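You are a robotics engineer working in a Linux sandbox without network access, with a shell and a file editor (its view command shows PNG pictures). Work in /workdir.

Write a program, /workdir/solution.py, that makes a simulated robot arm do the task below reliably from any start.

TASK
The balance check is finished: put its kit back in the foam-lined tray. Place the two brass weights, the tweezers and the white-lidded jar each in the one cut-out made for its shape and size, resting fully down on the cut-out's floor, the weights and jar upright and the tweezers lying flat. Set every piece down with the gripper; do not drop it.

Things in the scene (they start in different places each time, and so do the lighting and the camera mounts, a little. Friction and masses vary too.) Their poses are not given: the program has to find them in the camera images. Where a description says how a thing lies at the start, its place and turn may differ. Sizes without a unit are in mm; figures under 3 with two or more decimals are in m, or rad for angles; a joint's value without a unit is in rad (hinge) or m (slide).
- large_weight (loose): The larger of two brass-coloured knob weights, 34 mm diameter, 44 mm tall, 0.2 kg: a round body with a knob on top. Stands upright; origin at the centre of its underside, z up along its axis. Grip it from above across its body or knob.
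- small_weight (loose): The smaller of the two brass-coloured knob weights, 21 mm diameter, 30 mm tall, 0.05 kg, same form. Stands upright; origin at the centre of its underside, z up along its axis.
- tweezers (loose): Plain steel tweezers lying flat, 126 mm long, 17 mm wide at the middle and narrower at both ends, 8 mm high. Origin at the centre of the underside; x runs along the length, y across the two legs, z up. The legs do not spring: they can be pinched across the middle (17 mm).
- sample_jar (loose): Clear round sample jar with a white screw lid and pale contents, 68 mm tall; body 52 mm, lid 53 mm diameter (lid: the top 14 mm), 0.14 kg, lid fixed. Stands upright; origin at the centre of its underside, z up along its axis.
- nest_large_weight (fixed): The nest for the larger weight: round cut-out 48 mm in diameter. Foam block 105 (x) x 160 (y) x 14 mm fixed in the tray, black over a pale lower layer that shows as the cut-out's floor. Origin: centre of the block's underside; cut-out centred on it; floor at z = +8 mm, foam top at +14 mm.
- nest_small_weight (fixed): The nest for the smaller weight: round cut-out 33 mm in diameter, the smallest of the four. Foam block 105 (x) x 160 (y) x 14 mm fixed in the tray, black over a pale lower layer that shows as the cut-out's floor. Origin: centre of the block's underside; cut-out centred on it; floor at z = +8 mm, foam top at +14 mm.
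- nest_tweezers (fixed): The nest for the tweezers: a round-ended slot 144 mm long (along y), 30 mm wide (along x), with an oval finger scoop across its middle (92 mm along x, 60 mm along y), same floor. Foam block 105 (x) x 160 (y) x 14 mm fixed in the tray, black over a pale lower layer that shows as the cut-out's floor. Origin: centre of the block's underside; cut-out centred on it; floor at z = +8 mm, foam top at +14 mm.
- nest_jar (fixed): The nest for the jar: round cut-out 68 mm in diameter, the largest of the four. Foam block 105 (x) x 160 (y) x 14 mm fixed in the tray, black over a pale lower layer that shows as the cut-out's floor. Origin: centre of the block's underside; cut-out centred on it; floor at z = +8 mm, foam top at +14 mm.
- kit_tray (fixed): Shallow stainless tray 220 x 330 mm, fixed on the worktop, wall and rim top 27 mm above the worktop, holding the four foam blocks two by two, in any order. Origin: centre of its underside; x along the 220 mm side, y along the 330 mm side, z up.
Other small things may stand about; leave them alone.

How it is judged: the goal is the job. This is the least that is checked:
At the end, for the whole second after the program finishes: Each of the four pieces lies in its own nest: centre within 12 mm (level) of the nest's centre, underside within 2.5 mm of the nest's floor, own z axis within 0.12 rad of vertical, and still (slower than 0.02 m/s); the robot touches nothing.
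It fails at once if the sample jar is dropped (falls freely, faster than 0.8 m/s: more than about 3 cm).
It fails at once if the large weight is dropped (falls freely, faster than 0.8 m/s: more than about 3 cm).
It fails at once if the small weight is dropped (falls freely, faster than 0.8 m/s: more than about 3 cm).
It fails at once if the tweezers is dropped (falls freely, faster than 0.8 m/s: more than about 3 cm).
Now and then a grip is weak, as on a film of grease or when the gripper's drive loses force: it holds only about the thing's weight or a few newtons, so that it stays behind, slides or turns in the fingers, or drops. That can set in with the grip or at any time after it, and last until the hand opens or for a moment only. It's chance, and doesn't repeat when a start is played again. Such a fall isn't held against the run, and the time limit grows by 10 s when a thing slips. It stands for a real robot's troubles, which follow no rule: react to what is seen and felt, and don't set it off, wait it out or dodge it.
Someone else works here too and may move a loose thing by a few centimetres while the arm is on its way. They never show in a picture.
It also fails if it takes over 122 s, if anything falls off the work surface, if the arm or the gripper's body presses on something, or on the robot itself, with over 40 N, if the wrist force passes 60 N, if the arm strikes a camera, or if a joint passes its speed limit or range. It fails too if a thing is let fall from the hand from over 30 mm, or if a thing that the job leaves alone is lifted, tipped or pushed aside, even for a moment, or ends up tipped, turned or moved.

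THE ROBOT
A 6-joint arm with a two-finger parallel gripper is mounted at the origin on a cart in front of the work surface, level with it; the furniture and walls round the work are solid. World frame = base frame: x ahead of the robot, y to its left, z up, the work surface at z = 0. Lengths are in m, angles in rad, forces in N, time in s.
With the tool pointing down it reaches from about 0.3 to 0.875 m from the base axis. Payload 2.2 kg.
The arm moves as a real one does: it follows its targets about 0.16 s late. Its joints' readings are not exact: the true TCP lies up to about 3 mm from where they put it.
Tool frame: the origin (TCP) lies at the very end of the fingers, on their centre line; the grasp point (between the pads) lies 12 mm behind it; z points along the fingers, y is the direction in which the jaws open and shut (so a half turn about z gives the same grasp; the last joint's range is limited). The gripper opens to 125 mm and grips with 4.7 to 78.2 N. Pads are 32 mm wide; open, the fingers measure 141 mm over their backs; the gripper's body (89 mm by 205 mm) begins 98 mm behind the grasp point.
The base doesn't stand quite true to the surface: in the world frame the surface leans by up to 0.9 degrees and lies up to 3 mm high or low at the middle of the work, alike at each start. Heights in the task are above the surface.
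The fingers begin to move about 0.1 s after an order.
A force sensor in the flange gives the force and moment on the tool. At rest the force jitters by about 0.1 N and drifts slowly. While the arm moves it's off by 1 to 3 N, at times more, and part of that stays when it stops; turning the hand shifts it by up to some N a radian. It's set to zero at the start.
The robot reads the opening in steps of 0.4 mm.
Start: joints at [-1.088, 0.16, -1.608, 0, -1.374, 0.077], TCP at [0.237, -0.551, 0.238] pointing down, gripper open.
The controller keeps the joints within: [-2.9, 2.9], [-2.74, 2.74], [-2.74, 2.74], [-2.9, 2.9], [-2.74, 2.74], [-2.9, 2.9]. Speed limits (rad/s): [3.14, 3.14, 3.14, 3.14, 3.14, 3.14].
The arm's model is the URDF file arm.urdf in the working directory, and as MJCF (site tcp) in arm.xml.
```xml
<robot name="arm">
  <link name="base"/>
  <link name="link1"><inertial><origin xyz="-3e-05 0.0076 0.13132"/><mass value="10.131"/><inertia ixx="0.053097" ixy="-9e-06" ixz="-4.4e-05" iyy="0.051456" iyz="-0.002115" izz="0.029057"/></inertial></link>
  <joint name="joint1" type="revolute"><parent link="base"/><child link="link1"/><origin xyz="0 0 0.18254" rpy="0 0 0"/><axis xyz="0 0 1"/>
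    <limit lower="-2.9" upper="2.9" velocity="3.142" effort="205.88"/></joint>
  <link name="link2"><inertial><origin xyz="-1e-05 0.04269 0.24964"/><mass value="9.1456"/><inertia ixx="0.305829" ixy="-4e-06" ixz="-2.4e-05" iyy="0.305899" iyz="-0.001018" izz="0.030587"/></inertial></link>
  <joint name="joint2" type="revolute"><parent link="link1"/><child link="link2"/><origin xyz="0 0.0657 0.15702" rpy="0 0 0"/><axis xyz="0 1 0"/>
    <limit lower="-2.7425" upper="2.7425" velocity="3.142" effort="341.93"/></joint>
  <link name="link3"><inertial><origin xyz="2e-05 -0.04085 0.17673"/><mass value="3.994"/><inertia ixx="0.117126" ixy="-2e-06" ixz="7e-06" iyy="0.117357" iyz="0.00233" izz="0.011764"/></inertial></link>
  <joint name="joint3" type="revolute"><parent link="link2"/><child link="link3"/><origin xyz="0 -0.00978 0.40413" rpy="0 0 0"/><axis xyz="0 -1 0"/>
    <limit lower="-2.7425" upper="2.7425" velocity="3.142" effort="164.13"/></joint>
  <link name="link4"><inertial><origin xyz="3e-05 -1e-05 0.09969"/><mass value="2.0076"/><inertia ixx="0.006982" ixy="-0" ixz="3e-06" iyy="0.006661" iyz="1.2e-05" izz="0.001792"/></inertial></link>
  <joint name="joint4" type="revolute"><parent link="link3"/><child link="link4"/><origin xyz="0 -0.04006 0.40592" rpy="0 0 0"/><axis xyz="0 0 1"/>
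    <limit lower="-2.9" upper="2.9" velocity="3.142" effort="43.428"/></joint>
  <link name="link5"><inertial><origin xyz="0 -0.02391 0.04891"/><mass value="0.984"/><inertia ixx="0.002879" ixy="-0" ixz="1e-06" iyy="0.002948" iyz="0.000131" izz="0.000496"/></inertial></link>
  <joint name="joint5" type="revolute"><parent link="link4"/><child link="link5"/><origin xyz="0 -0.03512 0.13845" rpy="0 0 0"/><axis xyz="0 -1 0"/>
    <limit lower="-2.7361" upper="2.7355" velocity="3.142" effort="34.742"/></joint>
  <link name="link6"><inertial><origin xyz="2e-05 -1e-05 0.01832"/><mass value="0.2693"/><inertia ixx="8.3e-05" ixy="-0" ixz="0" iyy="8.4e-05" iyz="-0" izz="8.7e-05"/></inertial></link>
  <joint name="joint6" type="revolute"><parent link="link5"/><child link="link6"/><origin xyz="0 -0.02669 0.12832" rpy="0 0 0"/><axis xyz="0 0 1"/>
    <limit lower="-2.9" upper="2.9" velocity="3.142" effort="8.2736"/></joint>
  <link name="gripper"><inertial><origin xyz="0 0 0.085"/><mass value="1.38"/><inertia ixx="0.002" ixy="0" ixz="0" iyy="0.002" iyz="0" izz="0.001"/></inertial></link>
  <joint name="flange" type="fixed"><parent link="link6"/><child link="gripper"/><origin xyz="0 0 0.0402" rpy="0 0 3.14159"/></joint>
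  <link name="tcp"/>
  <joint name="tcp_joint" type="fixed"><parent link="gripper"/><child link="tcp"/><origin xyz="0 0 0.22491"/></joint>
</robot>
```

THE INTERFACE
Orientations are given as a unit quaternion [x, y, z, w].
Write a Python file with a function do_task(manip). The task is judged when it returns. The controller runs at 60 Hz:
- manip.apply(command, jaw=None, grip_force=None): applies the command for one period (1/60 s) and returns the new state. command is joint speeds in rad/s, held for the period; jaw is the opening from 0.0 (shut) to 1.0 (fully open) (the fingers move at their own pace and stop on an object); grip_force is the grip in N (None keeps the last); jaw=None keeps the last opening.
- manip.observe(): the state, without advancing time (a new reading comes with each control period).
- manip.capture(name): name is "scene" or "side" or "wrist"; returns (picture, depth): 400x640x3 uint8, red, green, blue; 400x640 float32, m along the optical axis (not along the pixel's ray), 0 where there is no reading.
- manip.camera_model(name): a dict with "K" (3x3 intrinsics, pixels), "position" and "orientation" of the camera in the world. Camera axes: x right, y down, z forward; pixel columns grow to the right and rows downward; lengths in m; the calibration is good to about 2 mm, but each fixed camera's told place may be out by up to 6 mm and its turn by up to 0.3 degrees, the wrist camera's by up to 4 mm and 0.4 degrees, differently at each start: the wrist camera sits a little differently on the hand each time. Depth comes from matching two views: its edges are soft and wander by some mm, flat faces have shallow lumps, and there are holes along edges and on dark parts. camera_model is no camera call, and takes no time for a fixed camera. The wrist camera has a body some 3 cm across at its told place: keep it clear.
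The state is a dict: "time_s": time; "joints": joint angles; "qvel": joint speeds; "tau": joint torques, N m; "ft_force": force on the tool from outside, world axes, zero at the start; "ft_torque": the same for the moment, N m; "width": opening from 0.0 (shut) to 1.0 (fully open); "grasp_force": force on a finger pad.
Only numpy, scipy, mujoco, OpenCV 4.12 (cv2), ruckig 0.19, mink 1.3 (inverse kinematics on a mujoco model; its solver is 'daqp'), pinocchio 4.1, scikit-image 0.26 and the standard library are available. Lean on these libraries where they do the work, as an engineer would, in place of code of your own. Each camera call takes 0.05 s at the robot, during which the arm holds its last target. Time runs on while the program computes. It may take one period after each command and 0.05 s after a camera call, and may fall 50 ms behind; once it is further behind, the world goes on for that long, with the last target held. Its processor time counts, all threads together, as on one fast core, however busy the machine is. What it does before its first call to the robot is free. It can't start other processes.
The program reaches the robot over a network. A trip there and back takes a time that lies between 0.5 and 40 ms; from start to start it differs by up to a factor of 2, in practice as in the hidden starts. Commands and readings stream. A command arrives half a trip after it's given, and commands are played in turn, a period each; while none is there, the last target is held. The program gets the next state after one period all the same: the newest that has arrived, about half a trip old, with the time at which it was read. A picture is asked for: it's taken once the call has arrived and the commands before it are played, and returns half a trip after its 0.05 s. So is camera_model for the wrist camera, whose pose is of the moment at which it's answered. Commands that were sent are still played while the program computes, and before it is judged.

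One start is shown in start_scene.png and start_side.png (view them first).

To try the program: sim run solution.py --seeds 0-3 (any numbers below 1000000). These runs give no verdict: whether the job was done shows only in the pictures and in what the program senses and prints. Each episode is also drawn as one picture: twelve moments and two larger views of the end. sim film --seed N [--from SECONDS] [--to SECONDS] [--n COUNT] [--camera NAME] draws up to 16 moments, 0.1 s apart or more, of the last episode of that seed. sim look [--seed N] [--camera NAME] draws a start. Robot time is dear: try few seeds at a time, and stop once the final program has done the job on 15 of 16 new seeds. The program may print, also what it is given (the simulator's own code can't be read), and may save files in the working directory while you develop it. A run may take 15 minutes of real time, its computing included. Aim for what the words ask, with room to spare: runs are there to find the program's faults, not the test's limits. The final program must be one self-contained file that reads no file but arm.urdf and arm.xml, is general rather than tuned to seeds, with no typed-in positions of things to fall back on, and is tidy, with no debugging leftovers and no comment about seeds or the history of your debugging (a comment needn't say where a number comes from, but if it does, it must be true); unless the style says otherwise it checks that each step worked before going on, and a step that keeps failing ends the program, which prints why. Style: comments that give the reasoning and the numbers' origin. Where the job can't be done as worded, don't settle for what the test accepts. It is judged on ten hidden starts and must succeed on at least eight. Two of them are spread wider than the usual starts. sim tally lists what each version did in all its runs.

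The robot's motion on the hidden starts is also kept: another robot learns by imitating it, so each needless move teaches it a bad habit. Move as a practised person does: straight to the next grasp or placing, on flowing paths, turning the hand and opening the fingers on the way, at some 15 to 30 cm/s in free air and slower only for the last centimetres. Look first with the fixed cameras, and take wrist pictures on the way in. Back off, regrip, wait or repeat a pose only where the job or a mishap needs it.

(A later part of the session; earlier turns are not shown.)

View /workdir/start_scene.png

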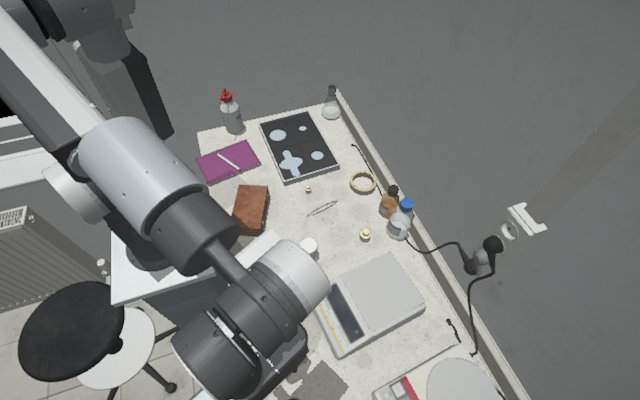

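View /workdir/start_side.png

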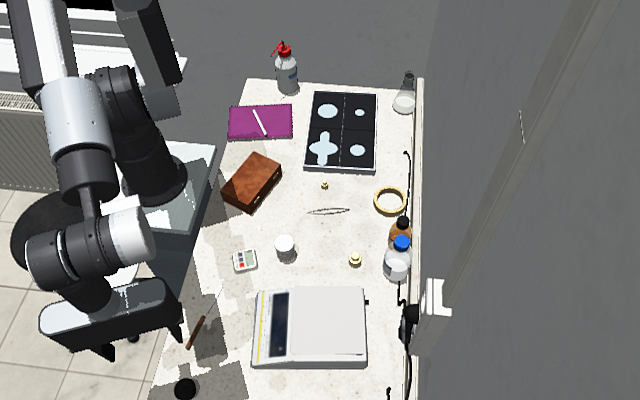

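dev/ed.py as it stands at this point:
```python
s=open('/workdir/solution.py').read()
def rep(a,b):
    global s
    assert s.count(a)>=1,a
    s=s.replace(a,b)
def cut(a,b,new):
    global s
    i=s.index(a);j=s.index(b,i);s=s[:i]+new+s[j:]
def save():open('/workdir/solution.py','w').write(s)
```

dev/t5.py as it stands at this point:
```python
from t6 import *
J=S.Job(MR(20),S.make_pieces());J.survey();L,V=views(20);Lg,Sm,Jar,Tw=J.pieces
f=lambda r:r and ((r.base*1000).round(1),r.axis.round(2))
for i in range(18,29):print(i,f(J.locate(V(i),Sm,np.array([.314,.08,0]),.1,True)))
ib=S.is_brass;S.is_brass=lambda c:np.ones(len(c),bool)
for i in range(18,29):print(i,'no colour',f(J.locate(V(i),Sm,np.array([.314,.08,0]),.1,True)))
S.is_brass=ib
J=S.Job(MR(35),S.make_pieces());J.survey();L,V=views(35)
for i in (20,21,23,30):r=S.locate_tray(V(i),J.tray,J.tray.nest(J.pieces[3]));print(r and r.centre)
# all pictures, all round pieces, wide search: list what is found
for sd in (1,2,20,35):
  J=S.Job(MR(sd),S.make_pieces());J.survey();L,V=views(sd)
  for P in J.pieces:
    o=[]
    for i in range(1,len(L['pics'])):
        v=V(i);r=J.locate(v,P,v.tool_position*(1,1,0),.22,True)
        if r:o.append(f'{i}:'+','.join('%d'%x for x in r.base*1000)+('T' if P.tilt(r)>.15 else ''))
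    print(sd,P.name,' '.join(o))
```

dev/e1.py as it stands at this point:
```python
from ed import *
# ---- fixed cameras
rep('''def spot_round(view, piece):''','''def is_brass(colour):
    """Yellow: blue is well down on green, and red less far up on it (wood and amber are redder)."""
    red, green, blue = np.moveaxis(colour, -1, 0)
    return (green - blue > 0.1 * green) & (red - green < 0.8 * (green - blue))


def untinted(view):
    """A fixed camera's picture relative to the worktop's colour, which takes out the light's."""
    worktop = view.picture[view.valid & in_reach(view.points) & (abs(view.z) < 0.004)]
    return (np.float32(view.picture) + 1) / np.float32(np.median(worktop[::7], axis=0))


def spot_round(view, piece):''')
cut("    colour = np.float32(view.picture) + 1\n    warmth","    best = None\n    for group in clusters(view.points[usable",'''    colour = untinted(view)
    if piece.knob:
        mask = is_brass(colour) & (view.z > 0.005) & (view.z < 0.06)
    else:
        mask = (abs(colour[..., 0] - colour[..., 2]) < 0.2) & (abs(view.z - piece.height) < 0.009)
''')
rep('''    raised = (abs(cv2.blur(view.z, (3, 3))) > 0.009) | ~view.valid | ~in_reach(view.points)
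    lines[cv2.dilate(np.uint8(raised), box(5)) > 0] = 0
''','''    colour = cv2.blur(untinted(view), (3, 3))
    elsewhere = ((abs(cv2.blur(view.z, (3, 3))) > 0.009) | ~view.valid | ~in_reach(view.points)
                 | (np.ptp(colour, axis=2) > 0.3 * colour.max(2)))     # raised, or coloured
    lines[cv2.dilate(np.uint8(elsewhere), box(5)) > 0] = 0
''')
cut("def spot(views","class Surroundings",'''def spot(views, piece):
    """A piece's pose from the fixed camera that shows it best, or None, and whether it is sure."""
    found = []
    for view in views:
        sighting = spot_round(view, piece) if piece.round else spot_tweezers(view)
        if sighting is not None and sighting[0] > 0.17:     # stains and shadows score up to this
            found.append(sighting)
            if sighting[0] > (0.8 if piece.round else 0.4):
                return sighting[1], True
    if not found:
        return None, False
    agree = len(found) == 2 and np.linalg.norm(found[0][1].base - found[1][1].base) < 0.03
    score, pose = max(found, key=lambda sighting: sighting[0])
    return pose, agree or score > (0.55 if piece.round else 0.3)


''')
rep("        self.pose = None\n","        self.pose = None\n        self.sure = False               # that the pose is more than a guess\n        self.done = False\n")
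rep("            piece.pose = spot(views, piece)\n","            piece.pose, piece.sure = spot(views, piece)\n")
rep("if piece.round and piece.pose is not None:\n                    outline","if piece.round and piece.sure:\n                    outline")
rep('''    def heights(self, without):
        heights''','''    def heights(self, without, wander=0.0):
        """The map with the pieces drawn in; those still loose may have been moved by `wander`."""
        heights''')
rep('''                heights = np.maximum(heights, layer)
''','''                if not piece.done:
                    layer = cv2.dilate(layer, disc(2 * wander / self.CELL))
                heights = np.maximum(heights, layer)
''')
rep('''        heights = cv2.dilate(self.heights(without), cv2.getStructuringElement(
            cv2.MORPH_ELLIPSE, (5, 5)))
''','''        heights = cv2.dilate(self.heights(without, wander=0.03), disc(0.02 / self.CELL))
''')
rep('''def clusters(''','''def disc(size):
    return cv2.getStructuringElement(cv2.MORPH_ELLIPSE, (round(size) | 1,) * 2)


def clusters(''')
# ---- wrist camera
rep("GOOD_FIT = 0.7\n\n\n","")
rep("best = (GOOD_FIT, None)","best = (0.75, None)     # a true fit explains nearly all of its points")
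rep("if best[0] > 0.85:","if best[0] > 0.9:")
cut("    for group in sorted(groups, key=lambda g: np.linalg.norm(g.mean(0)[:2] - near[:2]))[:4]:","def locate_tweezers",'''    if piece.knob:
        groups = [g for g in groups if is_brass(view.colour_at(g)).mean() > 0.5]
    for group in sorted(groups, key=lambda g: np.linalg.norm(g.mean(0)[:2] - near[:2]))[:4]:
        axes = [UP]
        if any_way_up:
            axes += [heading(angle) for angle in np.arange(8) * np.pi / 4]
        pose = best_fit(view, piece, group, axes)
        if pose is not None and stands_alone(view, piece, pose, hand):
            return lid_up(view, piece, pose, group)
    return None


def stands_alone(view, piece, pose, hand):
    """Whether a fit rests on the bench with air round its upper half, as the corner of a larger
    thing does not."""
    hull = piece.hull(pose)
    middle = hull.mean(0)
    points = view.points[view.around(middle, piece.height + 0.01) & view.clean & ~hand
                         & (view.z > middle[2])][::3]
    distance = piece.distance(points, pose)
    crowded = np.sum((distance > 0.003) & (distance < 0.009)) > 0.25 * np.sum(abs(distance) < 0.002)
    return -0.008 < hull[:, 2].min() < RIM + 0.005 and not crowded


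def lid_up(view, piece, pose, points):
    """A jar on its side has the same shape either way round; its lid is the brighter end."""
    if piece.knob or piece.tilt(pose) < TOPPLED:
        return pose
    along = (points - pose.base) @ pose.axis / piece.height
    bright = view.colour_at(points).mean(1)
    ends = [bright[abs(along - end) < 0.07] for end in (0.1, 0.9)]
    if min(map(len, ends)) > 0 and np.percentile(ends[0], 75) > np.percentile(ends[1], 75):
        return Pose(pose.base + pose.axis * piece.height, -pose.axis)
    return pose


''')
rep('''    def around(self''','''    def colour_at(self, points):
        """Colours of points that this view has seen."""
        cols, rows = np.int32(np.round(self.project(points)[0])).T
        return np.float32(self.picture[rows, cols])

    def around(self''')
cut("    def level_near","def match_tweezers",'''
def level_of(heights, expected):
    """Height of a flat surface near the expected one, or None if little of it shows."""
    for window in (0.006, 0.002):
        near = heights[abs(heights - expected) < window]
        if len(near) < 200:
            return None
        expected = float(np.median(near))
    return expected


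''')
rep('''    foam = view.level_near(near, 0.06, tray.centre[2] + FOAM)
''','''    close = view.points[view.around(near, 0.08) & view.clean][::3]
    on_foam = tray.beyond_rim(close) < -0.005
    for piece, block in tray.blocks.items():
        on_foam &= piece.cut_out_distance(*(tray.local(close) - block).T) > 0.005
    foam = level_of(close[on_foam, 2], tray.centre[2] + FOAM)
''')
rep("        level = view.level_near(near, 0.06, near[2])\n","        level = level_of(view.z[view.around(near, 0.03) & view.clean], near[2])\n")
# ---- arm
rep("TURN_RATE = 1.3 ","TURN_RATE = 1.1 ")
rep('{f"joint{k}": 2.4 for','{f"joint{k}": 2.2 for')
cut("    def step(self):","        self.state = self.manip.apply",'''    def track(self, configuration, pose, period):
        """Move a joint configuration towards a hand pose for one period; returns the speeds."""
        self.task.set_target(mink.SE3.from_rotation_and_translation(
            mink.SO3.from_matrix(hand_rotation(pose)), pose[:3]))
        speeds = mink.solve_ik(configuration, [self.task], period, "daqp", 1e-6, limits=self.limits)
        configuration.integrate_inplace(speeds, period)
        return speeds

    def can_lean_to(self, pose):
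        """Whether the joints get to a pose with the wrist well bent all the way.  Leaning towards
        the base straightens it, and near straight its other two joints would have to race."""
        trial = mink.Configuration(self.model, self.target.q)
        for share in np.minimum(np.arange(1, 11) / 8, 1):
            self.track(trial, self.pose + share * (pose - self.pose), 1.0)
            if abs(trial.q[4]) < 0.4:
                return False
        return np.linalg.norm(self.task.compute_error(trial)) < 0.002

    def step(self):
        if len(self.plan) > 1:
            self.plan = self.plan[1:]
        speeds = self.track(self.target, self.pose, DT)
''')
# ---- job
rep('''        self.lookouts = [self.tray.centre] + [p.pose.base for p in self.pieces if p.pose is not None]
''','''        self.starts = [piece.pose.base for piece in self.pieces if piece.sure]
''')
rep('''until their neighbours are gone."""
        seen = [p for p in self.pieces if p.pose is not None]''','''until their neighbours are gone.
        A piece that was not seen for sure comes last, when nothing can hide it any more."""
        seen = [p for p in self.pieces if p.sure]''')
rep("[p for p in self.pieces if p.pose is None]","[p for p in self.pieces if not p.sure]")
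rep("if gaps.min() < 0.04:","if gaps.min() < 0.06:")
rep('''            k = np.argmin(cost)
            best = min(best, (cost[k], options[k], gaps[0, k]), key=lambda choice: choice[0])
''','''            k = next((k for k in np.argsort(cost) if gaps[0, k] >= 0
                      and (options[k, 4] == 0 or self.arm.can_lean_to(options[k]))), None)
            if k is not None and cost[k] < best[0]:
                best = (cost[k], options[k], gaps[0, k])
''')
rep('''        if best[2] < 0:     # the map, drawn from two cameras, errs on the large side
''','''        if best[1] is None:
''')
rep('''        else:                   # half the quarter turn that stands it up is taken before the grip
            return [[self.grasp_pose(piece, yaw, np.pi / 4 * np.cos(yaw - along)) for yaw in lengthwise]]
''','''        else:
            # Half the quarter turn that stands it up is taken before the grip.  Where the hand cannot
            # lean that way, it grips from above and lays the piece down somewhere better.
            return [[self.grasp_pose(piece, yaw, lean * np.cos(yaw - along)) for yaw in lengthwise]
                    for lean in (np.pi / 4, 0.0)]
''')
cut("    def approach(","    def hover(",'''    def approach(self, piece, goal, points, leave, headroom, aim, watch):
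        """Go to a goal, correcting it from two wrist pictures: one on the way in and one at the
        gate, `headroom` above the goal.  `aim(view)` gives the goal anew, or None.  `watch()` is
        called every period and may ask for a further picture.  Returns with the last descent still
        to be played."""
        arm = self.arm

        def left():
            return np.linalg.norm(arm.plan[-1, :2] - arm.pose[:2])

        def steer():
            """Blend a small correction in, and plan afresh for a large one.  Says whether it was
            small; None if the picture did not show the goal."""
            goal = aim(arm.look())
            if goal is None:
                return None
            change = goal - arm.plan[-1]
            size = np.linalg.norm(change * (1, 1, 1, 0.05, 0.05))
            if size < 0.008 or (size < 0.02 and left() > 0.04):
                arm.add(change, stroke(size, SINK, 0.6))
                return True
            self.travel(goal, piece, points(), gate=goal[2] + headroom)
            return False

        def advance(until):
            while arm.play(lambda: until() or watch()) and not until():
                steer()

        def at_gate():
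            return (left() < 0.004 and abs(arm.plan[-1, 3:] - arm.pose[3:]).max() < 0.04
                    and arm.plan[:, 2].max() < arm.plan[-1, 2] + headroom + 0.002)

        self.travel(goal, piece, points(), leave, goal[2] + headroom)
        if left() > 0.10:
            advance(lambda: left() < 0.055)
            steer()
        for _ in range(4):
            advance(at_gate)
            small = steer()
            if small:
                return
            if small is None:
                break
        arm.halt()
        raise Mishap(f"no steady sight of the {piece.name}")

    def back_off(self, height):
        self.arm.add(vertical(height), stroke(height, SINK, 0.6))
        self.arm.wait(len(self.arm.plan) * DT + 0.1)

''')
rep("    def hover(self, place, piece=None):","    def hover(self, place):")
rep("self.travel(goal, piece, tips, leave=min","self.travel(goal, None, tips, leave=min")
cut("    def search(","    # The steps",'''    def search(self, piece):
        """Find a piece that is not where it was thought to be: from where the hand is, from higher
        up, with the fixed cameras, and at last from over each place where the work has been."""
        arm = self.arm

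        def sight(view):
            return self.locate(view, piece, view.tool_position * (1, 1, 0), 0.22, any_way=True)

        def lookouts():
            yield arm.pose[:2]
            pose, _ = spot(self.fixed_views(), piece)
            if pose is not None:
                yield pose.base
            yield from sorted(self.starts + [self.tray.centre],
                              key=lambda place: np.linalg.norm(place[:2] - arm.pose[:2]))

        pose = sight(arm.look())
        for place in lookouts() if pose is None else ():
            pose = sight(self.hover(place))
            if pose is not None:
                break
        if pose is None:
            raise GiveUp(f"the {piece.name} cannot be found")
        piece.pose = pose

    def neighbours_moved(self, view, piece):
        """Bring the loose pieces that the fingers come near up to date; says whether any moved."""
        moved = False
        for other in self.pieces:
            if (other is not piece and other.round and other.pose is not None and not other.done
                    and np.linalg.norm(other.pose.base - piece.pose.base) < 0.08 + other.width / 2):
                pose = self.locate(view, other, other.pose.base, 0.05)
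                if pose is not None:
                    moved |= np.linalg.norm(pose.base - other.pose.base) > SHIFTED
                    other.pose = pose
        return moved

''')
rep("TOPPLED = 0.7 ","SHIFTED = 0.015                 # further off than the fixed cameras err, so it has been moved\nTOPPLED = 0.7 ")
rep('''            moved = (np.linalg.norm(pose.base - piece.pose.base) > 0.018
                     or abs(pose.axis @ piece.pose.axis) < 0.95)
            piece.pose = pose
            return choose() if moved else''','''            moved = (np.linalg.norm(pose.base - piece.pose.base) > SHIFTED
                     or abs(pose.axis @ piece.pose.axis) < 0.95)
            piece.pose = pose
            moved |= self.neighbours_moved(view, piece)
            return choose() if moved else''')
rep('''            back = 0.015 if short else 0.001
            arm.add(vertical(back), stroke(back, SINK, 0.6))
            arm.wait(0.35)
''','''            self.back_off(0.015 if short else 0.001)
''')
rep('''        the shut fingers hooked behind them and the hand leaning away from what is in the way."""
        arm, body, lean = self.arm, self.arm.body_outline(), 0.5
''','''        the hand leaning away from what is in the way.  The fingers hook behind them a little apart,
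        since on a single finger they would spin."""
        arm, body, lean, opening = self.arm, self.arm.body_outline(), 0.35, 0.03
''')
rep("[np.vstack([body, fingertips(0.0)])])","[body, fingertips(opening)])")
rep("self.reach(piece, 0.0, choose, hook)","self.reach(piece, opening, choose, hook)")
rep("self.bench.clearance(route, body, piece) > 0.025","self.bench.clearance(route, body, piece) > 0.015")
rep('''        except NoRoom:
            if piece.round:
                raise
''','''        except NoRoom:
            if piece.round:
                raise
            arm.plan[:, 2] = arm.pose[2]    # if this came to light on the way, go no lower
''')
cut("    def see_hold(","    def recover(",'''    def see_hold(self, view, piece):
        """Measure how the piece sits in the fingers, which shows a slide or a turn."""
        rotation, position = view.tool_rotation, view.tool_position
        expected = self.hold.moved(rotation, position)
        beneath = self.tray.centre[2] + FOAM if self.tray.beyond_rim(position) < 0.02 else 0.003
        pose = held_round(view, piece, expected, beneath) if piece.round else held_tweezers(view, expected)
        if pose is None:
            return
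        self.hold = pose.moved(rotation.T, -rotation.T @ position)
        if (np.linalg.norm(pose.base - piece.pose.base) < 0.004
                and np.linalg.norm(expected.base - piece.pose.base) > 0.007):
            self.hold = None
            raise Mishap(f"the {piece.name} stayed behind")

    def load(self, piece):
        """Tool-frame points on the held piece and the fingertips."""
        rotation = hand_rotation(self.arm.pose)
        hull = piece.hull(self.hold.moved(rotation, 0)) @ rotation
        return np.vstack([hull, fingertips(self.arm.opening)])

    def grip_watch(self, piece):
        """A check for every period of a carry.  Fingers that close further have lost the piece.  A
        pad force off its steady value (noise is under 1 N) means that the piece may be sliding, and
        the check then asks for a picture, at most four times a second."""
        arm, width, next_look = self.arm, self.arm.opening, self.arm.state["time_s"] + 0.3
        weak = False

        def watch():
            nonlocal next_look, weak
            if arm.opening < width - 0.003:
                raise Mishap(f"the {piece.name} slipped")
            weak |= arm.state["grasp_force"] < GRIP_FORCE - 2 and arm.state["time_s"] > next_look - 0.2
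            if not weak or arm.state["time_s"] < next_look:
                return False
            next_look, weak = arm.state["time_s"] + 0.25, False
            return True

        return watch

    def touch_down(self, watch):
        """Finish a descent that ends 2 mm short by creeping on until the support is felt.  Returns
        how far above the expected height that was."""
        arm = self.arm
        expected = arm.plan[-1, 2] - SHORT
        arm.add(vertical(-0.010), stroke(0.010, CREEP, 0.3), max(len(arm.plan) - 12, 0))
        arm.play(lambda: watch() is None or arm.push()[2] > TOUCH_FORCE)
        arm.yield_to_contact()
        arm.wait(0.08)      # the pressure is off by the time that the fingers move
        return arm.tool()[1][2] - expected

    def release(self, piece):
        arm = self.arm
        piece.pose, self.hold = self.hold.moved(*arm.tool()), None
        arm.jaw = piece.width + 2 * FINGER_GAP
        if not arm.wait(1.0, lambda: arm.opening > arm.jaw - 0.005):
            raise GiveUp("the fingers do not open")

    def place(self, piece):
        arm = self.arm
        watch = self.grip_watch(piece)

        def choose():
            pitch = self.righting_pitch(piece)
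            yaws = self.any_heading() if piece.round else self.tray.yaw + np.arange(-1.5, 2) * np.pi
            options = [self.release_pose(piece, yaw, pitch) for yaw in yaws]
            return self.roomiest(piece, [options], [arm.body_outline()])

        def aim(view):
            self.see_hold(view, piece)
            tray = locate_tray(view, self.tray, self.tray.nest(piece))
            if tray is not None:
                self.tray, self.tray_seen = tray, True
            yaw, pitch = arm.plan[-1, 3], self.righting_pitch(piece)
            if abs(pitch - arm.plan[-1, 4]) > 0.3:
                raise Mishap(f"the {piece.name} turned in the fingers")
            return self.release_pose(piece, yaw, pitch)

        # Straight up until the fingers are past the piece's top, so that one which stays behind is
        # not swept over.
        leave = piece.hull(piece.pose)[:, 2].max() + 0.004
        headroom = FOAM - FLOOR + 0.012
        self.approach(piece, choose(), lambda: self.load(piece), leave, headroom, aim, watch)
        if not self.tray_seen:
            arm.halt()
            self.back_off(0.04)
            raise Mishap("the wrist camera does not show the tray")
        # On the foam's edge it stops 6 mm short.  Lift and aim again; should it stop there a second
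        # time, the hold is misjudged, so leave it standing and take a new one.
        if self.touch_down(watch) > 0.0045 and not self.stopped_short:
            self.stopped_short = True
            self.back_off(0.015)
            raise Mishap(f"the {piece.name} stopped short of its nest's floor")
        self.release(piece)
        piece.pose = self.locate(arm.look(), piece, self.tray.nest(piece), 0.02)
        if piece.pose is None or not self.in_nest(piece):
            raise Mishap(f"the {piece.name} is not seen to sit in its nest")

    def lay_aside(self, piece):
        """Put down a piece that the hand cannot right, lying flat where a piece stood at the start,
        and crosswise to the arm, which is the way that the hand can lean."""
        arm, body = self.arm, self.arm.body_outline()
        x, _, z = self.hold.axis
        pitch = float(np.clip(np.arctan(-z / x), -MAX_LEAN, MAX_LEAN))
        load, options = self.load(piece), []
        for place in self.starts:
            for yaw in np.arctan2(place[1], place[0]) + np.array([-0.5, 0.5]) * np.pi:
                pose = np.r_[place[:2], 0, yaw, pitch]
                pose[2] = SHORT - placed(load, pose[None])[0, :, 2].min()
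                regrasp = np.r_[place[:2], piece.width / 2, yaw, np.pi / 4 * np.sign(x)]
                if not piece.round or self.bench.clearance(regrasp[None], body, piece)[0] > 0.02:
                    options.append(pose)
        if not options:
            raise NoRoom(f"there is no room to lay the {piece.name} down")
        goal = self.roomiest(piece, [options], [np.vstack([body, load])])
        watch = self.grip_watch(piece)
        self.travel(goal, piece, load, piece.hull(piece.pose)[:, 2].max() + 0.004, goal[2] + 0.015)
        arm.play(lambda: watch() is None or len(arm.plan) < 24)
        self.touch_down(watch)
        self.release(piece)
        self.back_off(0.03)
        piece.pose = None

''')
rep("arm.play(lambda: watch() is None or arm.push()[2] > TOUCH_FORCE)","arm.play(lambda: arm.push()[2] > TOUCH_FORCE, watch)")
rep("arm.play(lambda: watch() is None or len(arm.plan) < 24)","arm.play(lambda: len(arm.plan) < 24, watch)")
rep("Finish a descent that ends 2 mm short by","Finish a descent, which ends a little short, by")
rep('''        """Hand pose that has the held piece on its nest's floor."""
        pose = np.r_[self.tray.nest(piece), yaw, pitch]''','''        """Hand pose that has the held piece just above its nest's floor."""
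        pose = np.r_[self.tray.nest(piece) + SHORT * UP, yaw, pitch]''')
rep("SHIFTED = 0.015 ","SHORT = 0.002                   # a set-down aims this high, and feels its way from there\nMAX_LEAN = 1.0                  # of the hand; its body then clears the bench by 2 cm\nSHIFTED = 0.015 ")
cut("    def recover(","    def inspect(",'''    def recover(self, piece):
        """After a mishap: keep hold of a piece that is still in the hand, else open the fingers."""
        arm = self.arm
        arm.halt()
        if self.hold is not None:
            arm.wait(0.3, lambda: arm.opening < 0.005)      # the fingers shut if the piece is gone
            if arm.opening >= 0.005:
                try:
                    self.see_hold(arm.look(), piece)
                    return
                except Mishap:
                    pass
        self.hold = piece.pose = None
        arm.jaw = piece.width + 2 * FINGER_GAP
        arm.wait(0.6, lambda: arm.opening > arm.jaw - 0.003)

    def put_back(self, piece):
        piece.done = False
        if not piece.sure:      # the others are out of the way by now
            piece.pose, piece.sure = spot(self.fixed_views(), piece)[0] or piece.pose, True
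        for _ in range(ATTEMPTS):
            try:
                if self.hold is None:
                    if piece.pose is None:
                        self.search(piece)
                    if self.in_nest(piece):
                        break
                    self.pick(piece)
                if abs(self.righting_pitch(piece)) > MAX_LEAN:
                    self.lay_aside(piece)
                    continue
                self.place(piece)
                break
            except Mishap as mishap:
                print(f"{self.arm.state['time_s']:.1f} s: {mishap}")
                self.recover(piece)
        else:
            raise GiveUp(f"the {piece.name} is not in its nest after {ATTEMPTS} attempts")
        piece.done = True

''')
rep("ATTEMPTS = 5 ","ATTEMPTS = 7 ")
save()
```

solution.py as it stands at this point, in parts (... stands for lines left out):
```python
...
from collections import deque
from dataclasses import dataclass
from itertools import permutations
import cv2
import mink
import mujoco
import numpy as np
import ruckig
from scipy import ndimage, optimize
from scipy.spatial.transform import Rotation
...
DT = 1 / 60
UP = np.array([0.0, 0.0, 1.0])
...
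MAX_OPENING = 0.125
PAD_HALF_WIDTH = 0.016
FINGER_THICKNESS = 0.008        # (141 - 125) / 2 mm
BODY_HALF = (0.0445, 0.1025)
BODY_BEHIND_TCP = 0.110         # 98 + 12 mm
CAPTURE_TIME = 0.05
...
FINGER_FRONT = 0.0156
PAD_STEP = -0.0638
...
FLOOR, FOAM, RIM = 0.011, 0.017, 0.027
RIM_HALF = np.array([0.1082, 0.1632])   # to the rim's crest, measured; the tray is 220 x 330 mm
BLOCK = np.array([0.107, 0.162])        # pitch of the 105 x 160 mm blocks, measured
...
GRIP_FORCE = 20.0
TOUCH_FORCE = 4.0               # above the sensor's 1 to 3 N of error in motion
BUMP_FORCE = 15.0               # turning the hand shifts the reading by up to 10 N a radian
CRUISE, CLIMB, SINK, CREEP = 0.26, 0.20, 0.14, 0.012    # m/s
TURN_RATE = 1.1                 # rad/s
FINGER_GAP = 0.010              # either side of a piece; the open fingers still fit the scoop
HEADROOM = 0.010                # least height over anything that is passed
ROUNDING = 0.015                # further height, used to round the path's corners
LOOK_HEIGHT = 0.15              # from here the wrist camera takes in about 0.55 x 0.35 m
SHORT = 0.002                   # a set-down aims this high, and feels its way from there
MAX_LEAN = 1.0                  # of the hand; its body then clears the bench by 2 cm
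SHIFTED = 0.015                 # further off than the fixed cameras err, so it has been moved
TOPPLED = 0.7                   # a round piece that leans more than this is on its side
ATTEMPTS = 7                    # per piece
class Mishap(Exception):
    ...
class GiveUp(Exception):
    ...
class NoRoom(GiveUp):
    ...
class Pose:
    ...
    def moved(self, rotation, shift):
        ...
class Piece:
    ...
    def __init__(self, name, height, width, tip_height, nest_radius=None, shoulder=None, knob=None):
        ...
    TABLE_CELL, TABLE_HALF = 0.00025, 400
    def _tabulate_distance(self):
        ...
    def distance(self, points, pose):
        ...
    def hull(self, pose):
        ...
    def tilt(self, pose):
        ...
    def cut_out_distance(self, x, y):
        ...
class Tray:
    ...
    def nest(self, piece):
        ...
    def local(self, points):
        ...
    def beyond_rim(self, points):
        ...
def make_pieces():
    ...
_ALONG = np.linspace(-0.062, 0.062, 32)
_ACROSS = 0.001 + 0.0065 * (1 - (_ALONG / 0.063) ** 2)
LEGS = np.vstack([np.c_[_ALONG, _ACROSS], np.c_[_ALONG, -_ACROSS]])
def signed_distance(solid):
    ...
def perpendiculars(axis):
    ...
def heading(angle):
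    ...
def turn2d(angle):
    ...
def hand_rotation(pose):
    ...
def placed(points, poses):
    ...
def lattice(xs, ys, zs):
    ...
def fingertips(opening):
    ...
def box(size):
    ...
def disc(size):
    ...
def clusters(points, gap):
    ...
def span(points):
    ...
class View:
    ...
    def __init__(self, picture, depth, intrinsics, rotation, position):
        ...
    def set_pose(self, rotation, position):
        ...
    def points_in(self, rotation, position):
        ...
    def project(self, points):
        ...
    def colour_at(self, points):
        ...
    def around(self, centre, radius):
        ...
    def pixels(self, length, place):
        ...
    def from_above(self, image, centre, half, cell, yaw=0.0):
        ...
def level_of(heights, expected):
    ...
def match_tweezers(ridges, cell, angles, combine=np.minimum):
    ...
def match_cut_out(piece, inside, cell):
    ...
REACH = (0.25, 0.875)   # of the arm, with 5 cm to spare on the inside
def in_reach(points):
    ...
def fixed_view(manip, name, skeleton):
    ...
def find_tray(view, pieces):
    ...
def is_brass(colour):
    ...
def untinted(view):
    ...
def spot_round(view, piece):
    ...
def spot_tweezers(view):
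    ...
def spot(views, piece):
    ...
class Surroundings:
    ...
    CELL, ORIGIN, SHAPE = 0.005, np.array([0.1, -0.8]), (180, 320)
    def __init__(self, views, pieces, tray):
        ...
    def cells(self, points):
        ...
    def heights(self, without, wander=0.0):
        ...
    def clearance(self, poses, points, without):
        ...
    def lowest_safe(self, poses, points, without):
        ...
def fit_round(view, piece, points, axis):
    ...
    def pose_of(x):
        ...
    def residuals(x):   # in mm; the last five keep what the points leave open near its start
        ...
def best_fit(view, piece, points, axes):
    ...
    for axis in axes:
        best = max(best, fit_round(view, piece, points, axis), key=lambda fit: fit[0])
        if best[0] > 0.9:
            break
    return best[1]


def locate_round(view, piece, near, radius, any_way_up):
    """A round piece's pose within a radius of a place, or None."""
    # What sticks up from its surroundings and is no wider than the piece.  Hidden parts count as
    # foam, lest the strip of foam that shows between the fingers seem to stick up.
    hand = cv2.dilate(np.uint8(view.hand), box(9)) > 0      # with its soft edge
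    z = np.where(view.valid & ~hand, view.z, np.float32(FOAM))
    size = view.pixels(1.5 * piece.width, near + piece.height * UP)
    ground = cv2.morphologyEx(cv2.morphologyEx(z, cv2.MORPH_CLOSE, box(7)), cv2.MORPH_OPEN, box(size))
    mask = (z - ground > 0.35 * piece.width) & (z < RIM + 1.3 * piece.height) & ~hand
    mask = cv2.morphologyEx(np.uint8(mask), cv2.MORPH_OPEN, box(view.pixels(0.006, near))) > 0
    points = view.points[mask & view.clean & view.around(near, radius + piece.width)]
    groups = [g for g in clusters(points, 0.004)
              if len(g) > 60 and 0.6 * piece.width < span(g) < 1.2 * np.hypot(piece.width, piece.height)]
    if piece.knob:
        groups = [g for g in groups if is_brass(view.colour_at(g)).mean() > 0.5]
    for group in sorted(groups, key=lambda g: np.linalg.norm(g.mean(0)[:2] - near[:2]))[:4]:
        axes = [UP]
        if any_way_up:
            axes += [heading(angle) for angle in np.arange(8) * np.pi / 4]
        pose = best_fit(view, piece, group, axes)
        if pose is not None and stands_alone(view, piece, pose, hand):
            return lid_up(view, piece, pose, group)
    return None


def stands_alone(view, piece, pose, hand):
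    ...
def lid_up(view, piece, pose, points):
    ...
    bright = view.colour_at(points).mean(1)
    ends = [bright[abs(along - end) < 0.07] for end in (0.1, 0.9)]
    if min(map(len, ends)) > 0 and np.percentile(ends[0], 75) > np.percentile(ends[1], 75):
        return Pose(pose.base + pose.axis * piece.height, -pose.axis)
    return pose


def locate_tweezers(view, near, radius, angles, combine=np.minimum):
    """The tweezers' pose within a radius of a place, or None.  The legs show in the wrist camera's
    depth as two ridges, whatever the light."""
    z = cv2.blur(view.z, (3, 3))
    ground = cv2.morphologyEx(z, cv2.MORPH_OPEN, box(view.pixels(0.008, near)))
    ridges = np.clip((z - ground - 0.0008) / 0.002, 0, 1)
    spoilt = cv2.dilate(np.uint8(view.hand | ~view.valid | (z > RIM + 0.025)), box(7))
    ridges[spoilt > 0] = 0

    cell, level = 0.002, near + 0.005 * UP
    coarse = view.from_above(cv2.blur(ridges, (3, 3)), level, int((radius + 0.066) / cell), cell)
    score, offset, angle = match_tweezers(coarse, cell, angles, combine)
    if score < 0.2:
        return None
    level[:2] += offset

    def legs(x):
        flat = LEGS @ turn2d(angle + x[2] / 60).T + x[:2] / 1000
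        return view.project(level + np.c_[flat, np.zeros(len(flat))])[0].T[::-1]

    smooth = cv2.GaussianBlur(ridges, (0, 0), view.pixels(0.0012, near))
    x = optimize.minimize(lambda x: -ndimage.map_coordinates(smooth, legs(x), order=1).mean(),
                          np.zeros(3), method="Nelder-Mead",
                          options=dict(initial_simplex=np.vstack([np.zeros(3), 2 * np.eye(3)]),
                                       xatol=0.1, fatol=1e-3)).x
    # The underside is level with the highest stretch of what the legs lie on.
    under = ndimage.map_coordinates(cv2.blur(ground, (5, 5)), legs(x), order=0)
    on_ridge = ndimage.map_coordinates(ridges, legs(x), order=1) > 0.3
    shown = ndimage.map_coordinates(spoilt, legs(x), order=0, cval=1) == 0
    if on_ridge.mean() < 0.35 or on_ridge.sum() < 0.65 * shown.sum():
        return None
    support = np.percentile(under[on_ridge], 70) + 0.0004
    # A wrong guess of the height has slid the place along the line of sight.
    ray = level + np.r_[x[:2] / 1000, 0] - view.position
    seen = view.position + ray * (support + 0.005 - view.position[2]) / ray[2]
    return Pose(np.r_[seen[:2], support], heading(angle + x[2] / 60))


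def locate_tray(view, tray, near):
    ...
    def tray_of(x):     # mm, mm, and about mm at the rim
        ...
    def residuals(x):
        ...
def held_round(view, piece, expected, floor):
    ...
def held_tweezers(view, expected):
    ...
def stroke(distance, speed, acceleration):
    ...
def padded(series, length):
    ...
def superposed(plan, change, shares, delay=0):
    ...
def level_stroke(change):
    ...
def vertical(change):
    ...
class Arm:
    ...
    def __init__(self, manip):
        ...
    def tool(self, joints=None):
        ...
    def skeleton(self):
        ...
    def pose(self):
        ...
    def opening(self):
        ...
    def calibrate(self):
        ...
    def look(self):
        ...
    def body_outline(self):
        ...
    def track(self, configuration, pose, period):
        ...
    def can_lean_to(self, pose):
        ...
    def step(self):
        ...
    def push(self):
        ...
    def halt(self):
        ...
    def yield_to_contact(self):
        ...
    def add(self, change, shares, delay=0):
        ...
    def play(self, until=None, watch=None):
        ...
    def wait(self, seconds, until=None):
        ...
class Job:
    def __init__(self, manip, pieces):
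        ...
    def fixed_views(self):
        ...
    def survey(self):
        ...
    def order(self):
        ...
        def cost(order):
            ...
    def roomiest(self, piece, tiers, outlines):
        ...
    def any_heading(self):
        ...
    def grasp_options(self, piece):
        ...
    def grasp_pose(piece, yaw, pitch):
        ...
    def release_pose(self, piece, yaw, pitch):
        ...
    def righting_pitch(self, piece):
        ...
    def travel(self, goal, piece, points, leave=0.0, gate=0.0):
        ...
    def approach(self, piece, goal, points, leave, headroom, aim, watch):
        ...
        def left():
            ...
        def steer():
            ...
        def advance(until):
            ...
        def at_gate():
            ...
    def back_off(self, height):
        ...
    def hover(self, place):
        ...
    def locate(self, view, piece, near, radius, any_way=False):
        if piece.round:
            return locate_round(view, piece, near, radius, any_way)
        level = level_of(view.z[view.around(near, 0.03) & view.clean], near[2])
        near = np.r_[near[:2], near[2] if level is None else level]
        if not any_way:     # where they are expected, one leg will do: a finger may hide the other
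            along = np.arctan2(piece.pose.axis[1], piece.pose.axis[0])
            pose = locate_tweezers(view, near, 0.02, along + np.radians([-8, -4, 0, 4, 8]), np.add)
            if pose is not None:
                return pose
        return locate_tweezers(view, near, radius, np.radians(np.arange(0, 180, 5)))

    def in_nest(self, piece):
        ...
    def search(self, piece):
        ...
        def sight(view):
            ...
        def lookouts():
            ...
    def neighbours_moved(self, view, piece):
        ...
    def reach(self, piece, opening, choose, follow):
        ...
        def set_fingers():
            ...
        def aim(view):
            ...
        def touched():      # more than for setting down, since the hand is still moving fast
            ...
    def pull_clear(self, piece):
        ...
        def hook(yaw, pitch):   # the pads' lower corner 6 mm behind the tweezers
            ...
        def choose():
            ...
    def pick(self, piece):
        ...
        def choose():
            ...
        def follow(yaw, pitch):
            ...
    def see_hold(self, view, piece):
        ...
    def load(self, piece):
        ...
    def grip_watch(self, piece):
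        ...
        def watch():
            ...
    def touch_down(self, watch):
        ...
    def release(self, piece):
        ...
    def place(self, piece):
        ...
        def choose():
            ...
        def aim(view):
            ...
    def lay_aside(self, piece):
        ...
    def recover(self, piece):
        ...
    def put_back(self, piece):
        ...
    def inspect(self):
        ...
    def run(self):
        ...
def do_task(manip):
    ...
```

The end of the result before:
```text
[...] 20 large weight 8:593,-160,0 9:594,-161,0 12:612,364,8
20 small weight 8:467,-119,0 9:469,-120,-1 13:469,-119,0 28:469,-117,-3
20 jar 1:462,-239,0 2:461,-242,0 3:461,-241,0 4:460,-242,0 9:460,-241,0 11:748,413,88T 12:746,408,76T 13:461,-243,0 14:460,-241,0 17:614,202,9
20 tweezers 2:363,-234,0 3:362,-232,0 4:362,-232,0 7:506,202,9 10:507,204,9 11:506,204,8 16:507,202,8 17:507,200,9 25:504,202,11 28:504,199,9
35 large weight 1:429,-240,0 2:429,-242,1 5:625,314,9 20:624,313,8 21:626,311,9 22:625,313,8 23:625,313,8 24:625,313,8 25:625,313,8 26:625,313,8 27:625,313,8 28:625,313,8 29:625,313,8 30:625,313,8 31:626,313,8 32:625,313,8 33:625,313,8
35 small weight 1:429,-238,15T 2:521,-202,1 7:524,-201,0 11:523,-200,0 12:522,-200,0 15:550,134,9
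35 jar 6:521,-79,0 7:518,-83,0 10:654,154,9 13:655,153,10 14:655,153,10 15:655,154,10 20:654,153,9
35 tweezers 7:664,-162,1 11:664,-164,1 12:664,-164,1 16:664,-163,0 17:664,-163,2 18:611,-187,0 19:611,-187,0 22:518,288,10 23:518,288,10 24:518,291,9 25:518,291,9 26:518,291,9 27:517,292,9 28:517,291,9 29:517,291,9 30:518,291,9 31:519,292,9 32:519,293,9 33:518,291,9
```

```bash
cd /workdir; cat > dev/e1.py <<'E'
from ed import *
rep('''def locate_round(view, piece, near, radius, any_way_up):
    """A round piece's pose within a radius of a place, or None."""''','''def locate_round(view, piece, near, radius, any_way_up, bench):
    """A round piece's pose within a radius of a place, or None."""''')
rep('''        groups = [g for g in groups if is_brass(view.colour_at(g)).mean() > 0.5]
''','''        groups = [g for g in groups if is_brass(view.colour_at(g)).mean() > 0.5]
    else:   # the bottles are much like the jar, but they are on the map
        groups = [g for g in groups if np.median(bench.fixed[bench.cells(g)]) < piece.height + 0.012]
''')
cut('''    """Whether a fit rests on the bench''',"def lid_up",'''    """Whether a fit rests on the bench and is not part of something larger, such as a box's corner
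    or the other weight's knob: there is air round its upper half, and no more brass beside it."""
    hull = piece.hull(pose)
    middle = hull.mean(0)
    points = view.points[view.around(middle, piece.height + 0.01) & view.clean & ~hand][::3]
    points = points[(points[:, 2] > middle[2]) | is_brass(view.colour_at(points)) & bool(piece.knob)]
    distance = piece.distance(points, pose)
    crowded = np.sum((distance > 0.003) & (distance < 0.009)) > 0.15 * np.sum(abs(distance) < 0.002)
    return -0.008 < hull[:, 2].min() < RIM + 0.002 and not crowded


''')
rep("points = points[(points[:, 2] > middle[2]) | is_brass(view.colour_at(points)) & bool(piece.knob)]",
    "brass = is_brass(view.colour_at(points)) & (points[:, 2] > 0.004) & bool(piece.knob)\n    points = points[brass | (points[:, 2] > middle[2])]")
rep("radius, any_way)\n        level","radius, any_way, self.bench)\n        level")
rep("def locate_tweezers(view, near, radius, angles, combine=np.minimum):","def locate_tweezers(view, near, radius, angles, tray, combine=np.minimum):")
rep('''    spoilt = cv2.dilate(np.uint8(view.hand | ~view.valid | (z > RIM + 0.025)), box(7))
''','''    spoilt = view.hand | ~view.valid | (z > RIM + 0.025)
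    high = z > FOAM + 0.003     # the tray's rim is a ridge too
    spoilt[high] |= abs(tray.beyond_rim(view.points[high])) < 0.008
    spoilt = cv2.dilate(np.uint8(spoilt), box(7))
''')
rep("np.radians([-8, -4, 0, 4, 8]), np.add)","np.radians([-8, -4, 0, 4, 8]),\n                                   self.tray, np.add)")
rep("np.radians(np.arange(0, 180, 5)))","np.radians(np.arange(0, 180, 5)), self.tray)")
save()
E
(cd dev; python e1.py); python dev/t5.py | tail -16
```

```text
1 large weight 1:527,-247,0 2:527,-246,0 5:651,161,10 6:652,161,10 8:652,161,10 12:652,164,10 14:653,162,10 15:652,162,10 16:651,161,10 21:651,162,9
1 small weight 3:619,9,0 4:618,7,0 6:618,8,0 7:619,8,0 10:517,302,9 11:517,302,9 22:517,303,8 24:517,303,8
1 jar 3:530,-43,-1 6:530,-43,-1 7:530,-42,-1 12:530,-39,0 13:529,-42,0 16:547,142,9 21:546,141,9 22:746,414,92T 23:741,406,66T
1 tweezers 7:482,-139,0 13:475,-140,0 17:475,-140,0 19:474,-140,0 20:474,-140,0 23:622,323,9 24:622,324,9
2 large weight 1:509,-142,0 2:509,-143,0 10:509,-144,0 11:508,-142,0 15:510,-143,0 16:510,-143,0 19:580,148,9 22:580,148,9 23:581,148,10 25:580,149,10
2 small weight 1:670,-95,0 2:669,-95,0 10:668,-96,0 11:668,-97,0 15:670,-97,0 16:670,-96,0 20:669,-96,0 21:671,-96,0 24:606,308,9 25:581,157,19
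2 jar 1:550,-80,0 2:548,-79,0 5:499,324,9 6:501,323,9 23:499,325,8 24:500,323,8 25:501,325,8
2 tweezers 1:556,-4,0 2:557,-3,0 10:557,-4,0 11:556,-3,0 14:473,164,10 17:473,161,10 18:474,165,10 19:474,166,10 22:474,166,10 23:474,169,10 25:473,164,10
20 large weight 8:593,-160,0 9:594,-161,0 12:612,364,8
20 small weight 8:467,-119,0 9:469,-120,-1 13:469,-119,0 28:469,-117,-3
20 jar 1:462,-239,0 2:461,-242,0 3:461,-241,0 4:460,-242,0 9:460,-241,0 11:748,413,88T 12:746,408,76T 13:461,-243,0 14:460,-241,0 17:614,202,9
20 tweezers 2:363,-234,0 3:362,-232,0 4:362,-232,0 7:506,202,9 10:507,204,9 11:506,204,8 16:507,202,8 17:507,200,9 25:504,202,11 28:504,199,9
35 large weight 1:429,-240,0 2:429,-242,1 5:625,314,9 20:624,313,8 21:626,311,9 22:625,313,8 23:625,313,8 24:625,313,8 25:625,313,8 26:625,313,8 27:625,313,8 28:625,313,8 29:625,313,8 30:625,313,8 31:626,313,8 32:625,313,8 33:625,313,8
35 small weight 1:522,-200,0 2:521,-202,1 7:524,-201,0 11:523,-200,0 12:522,-200,0 15:550,134,9
35 jar 6:521,-79,0 7:518,-83,0 10:654,154,9 13:655,153,10 14:655,153,10 15:655,154,10 20:654,153,9
35 tweezers 7:664,-162,1 11:664,-164,1 12:664,-164,1 16:664,-163,0 17:664,-163,2 18:611,-187,0 19:611,-187,0 22:518,288,10 23:518,288,10 24:518,291,9 25:518,291,9 26:518,291,9 27:517,292,9 28:517,291,9 29:517,291,9 30:518,291,9 31:519,292,9 32:519,293,9 33:518,291,9
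```

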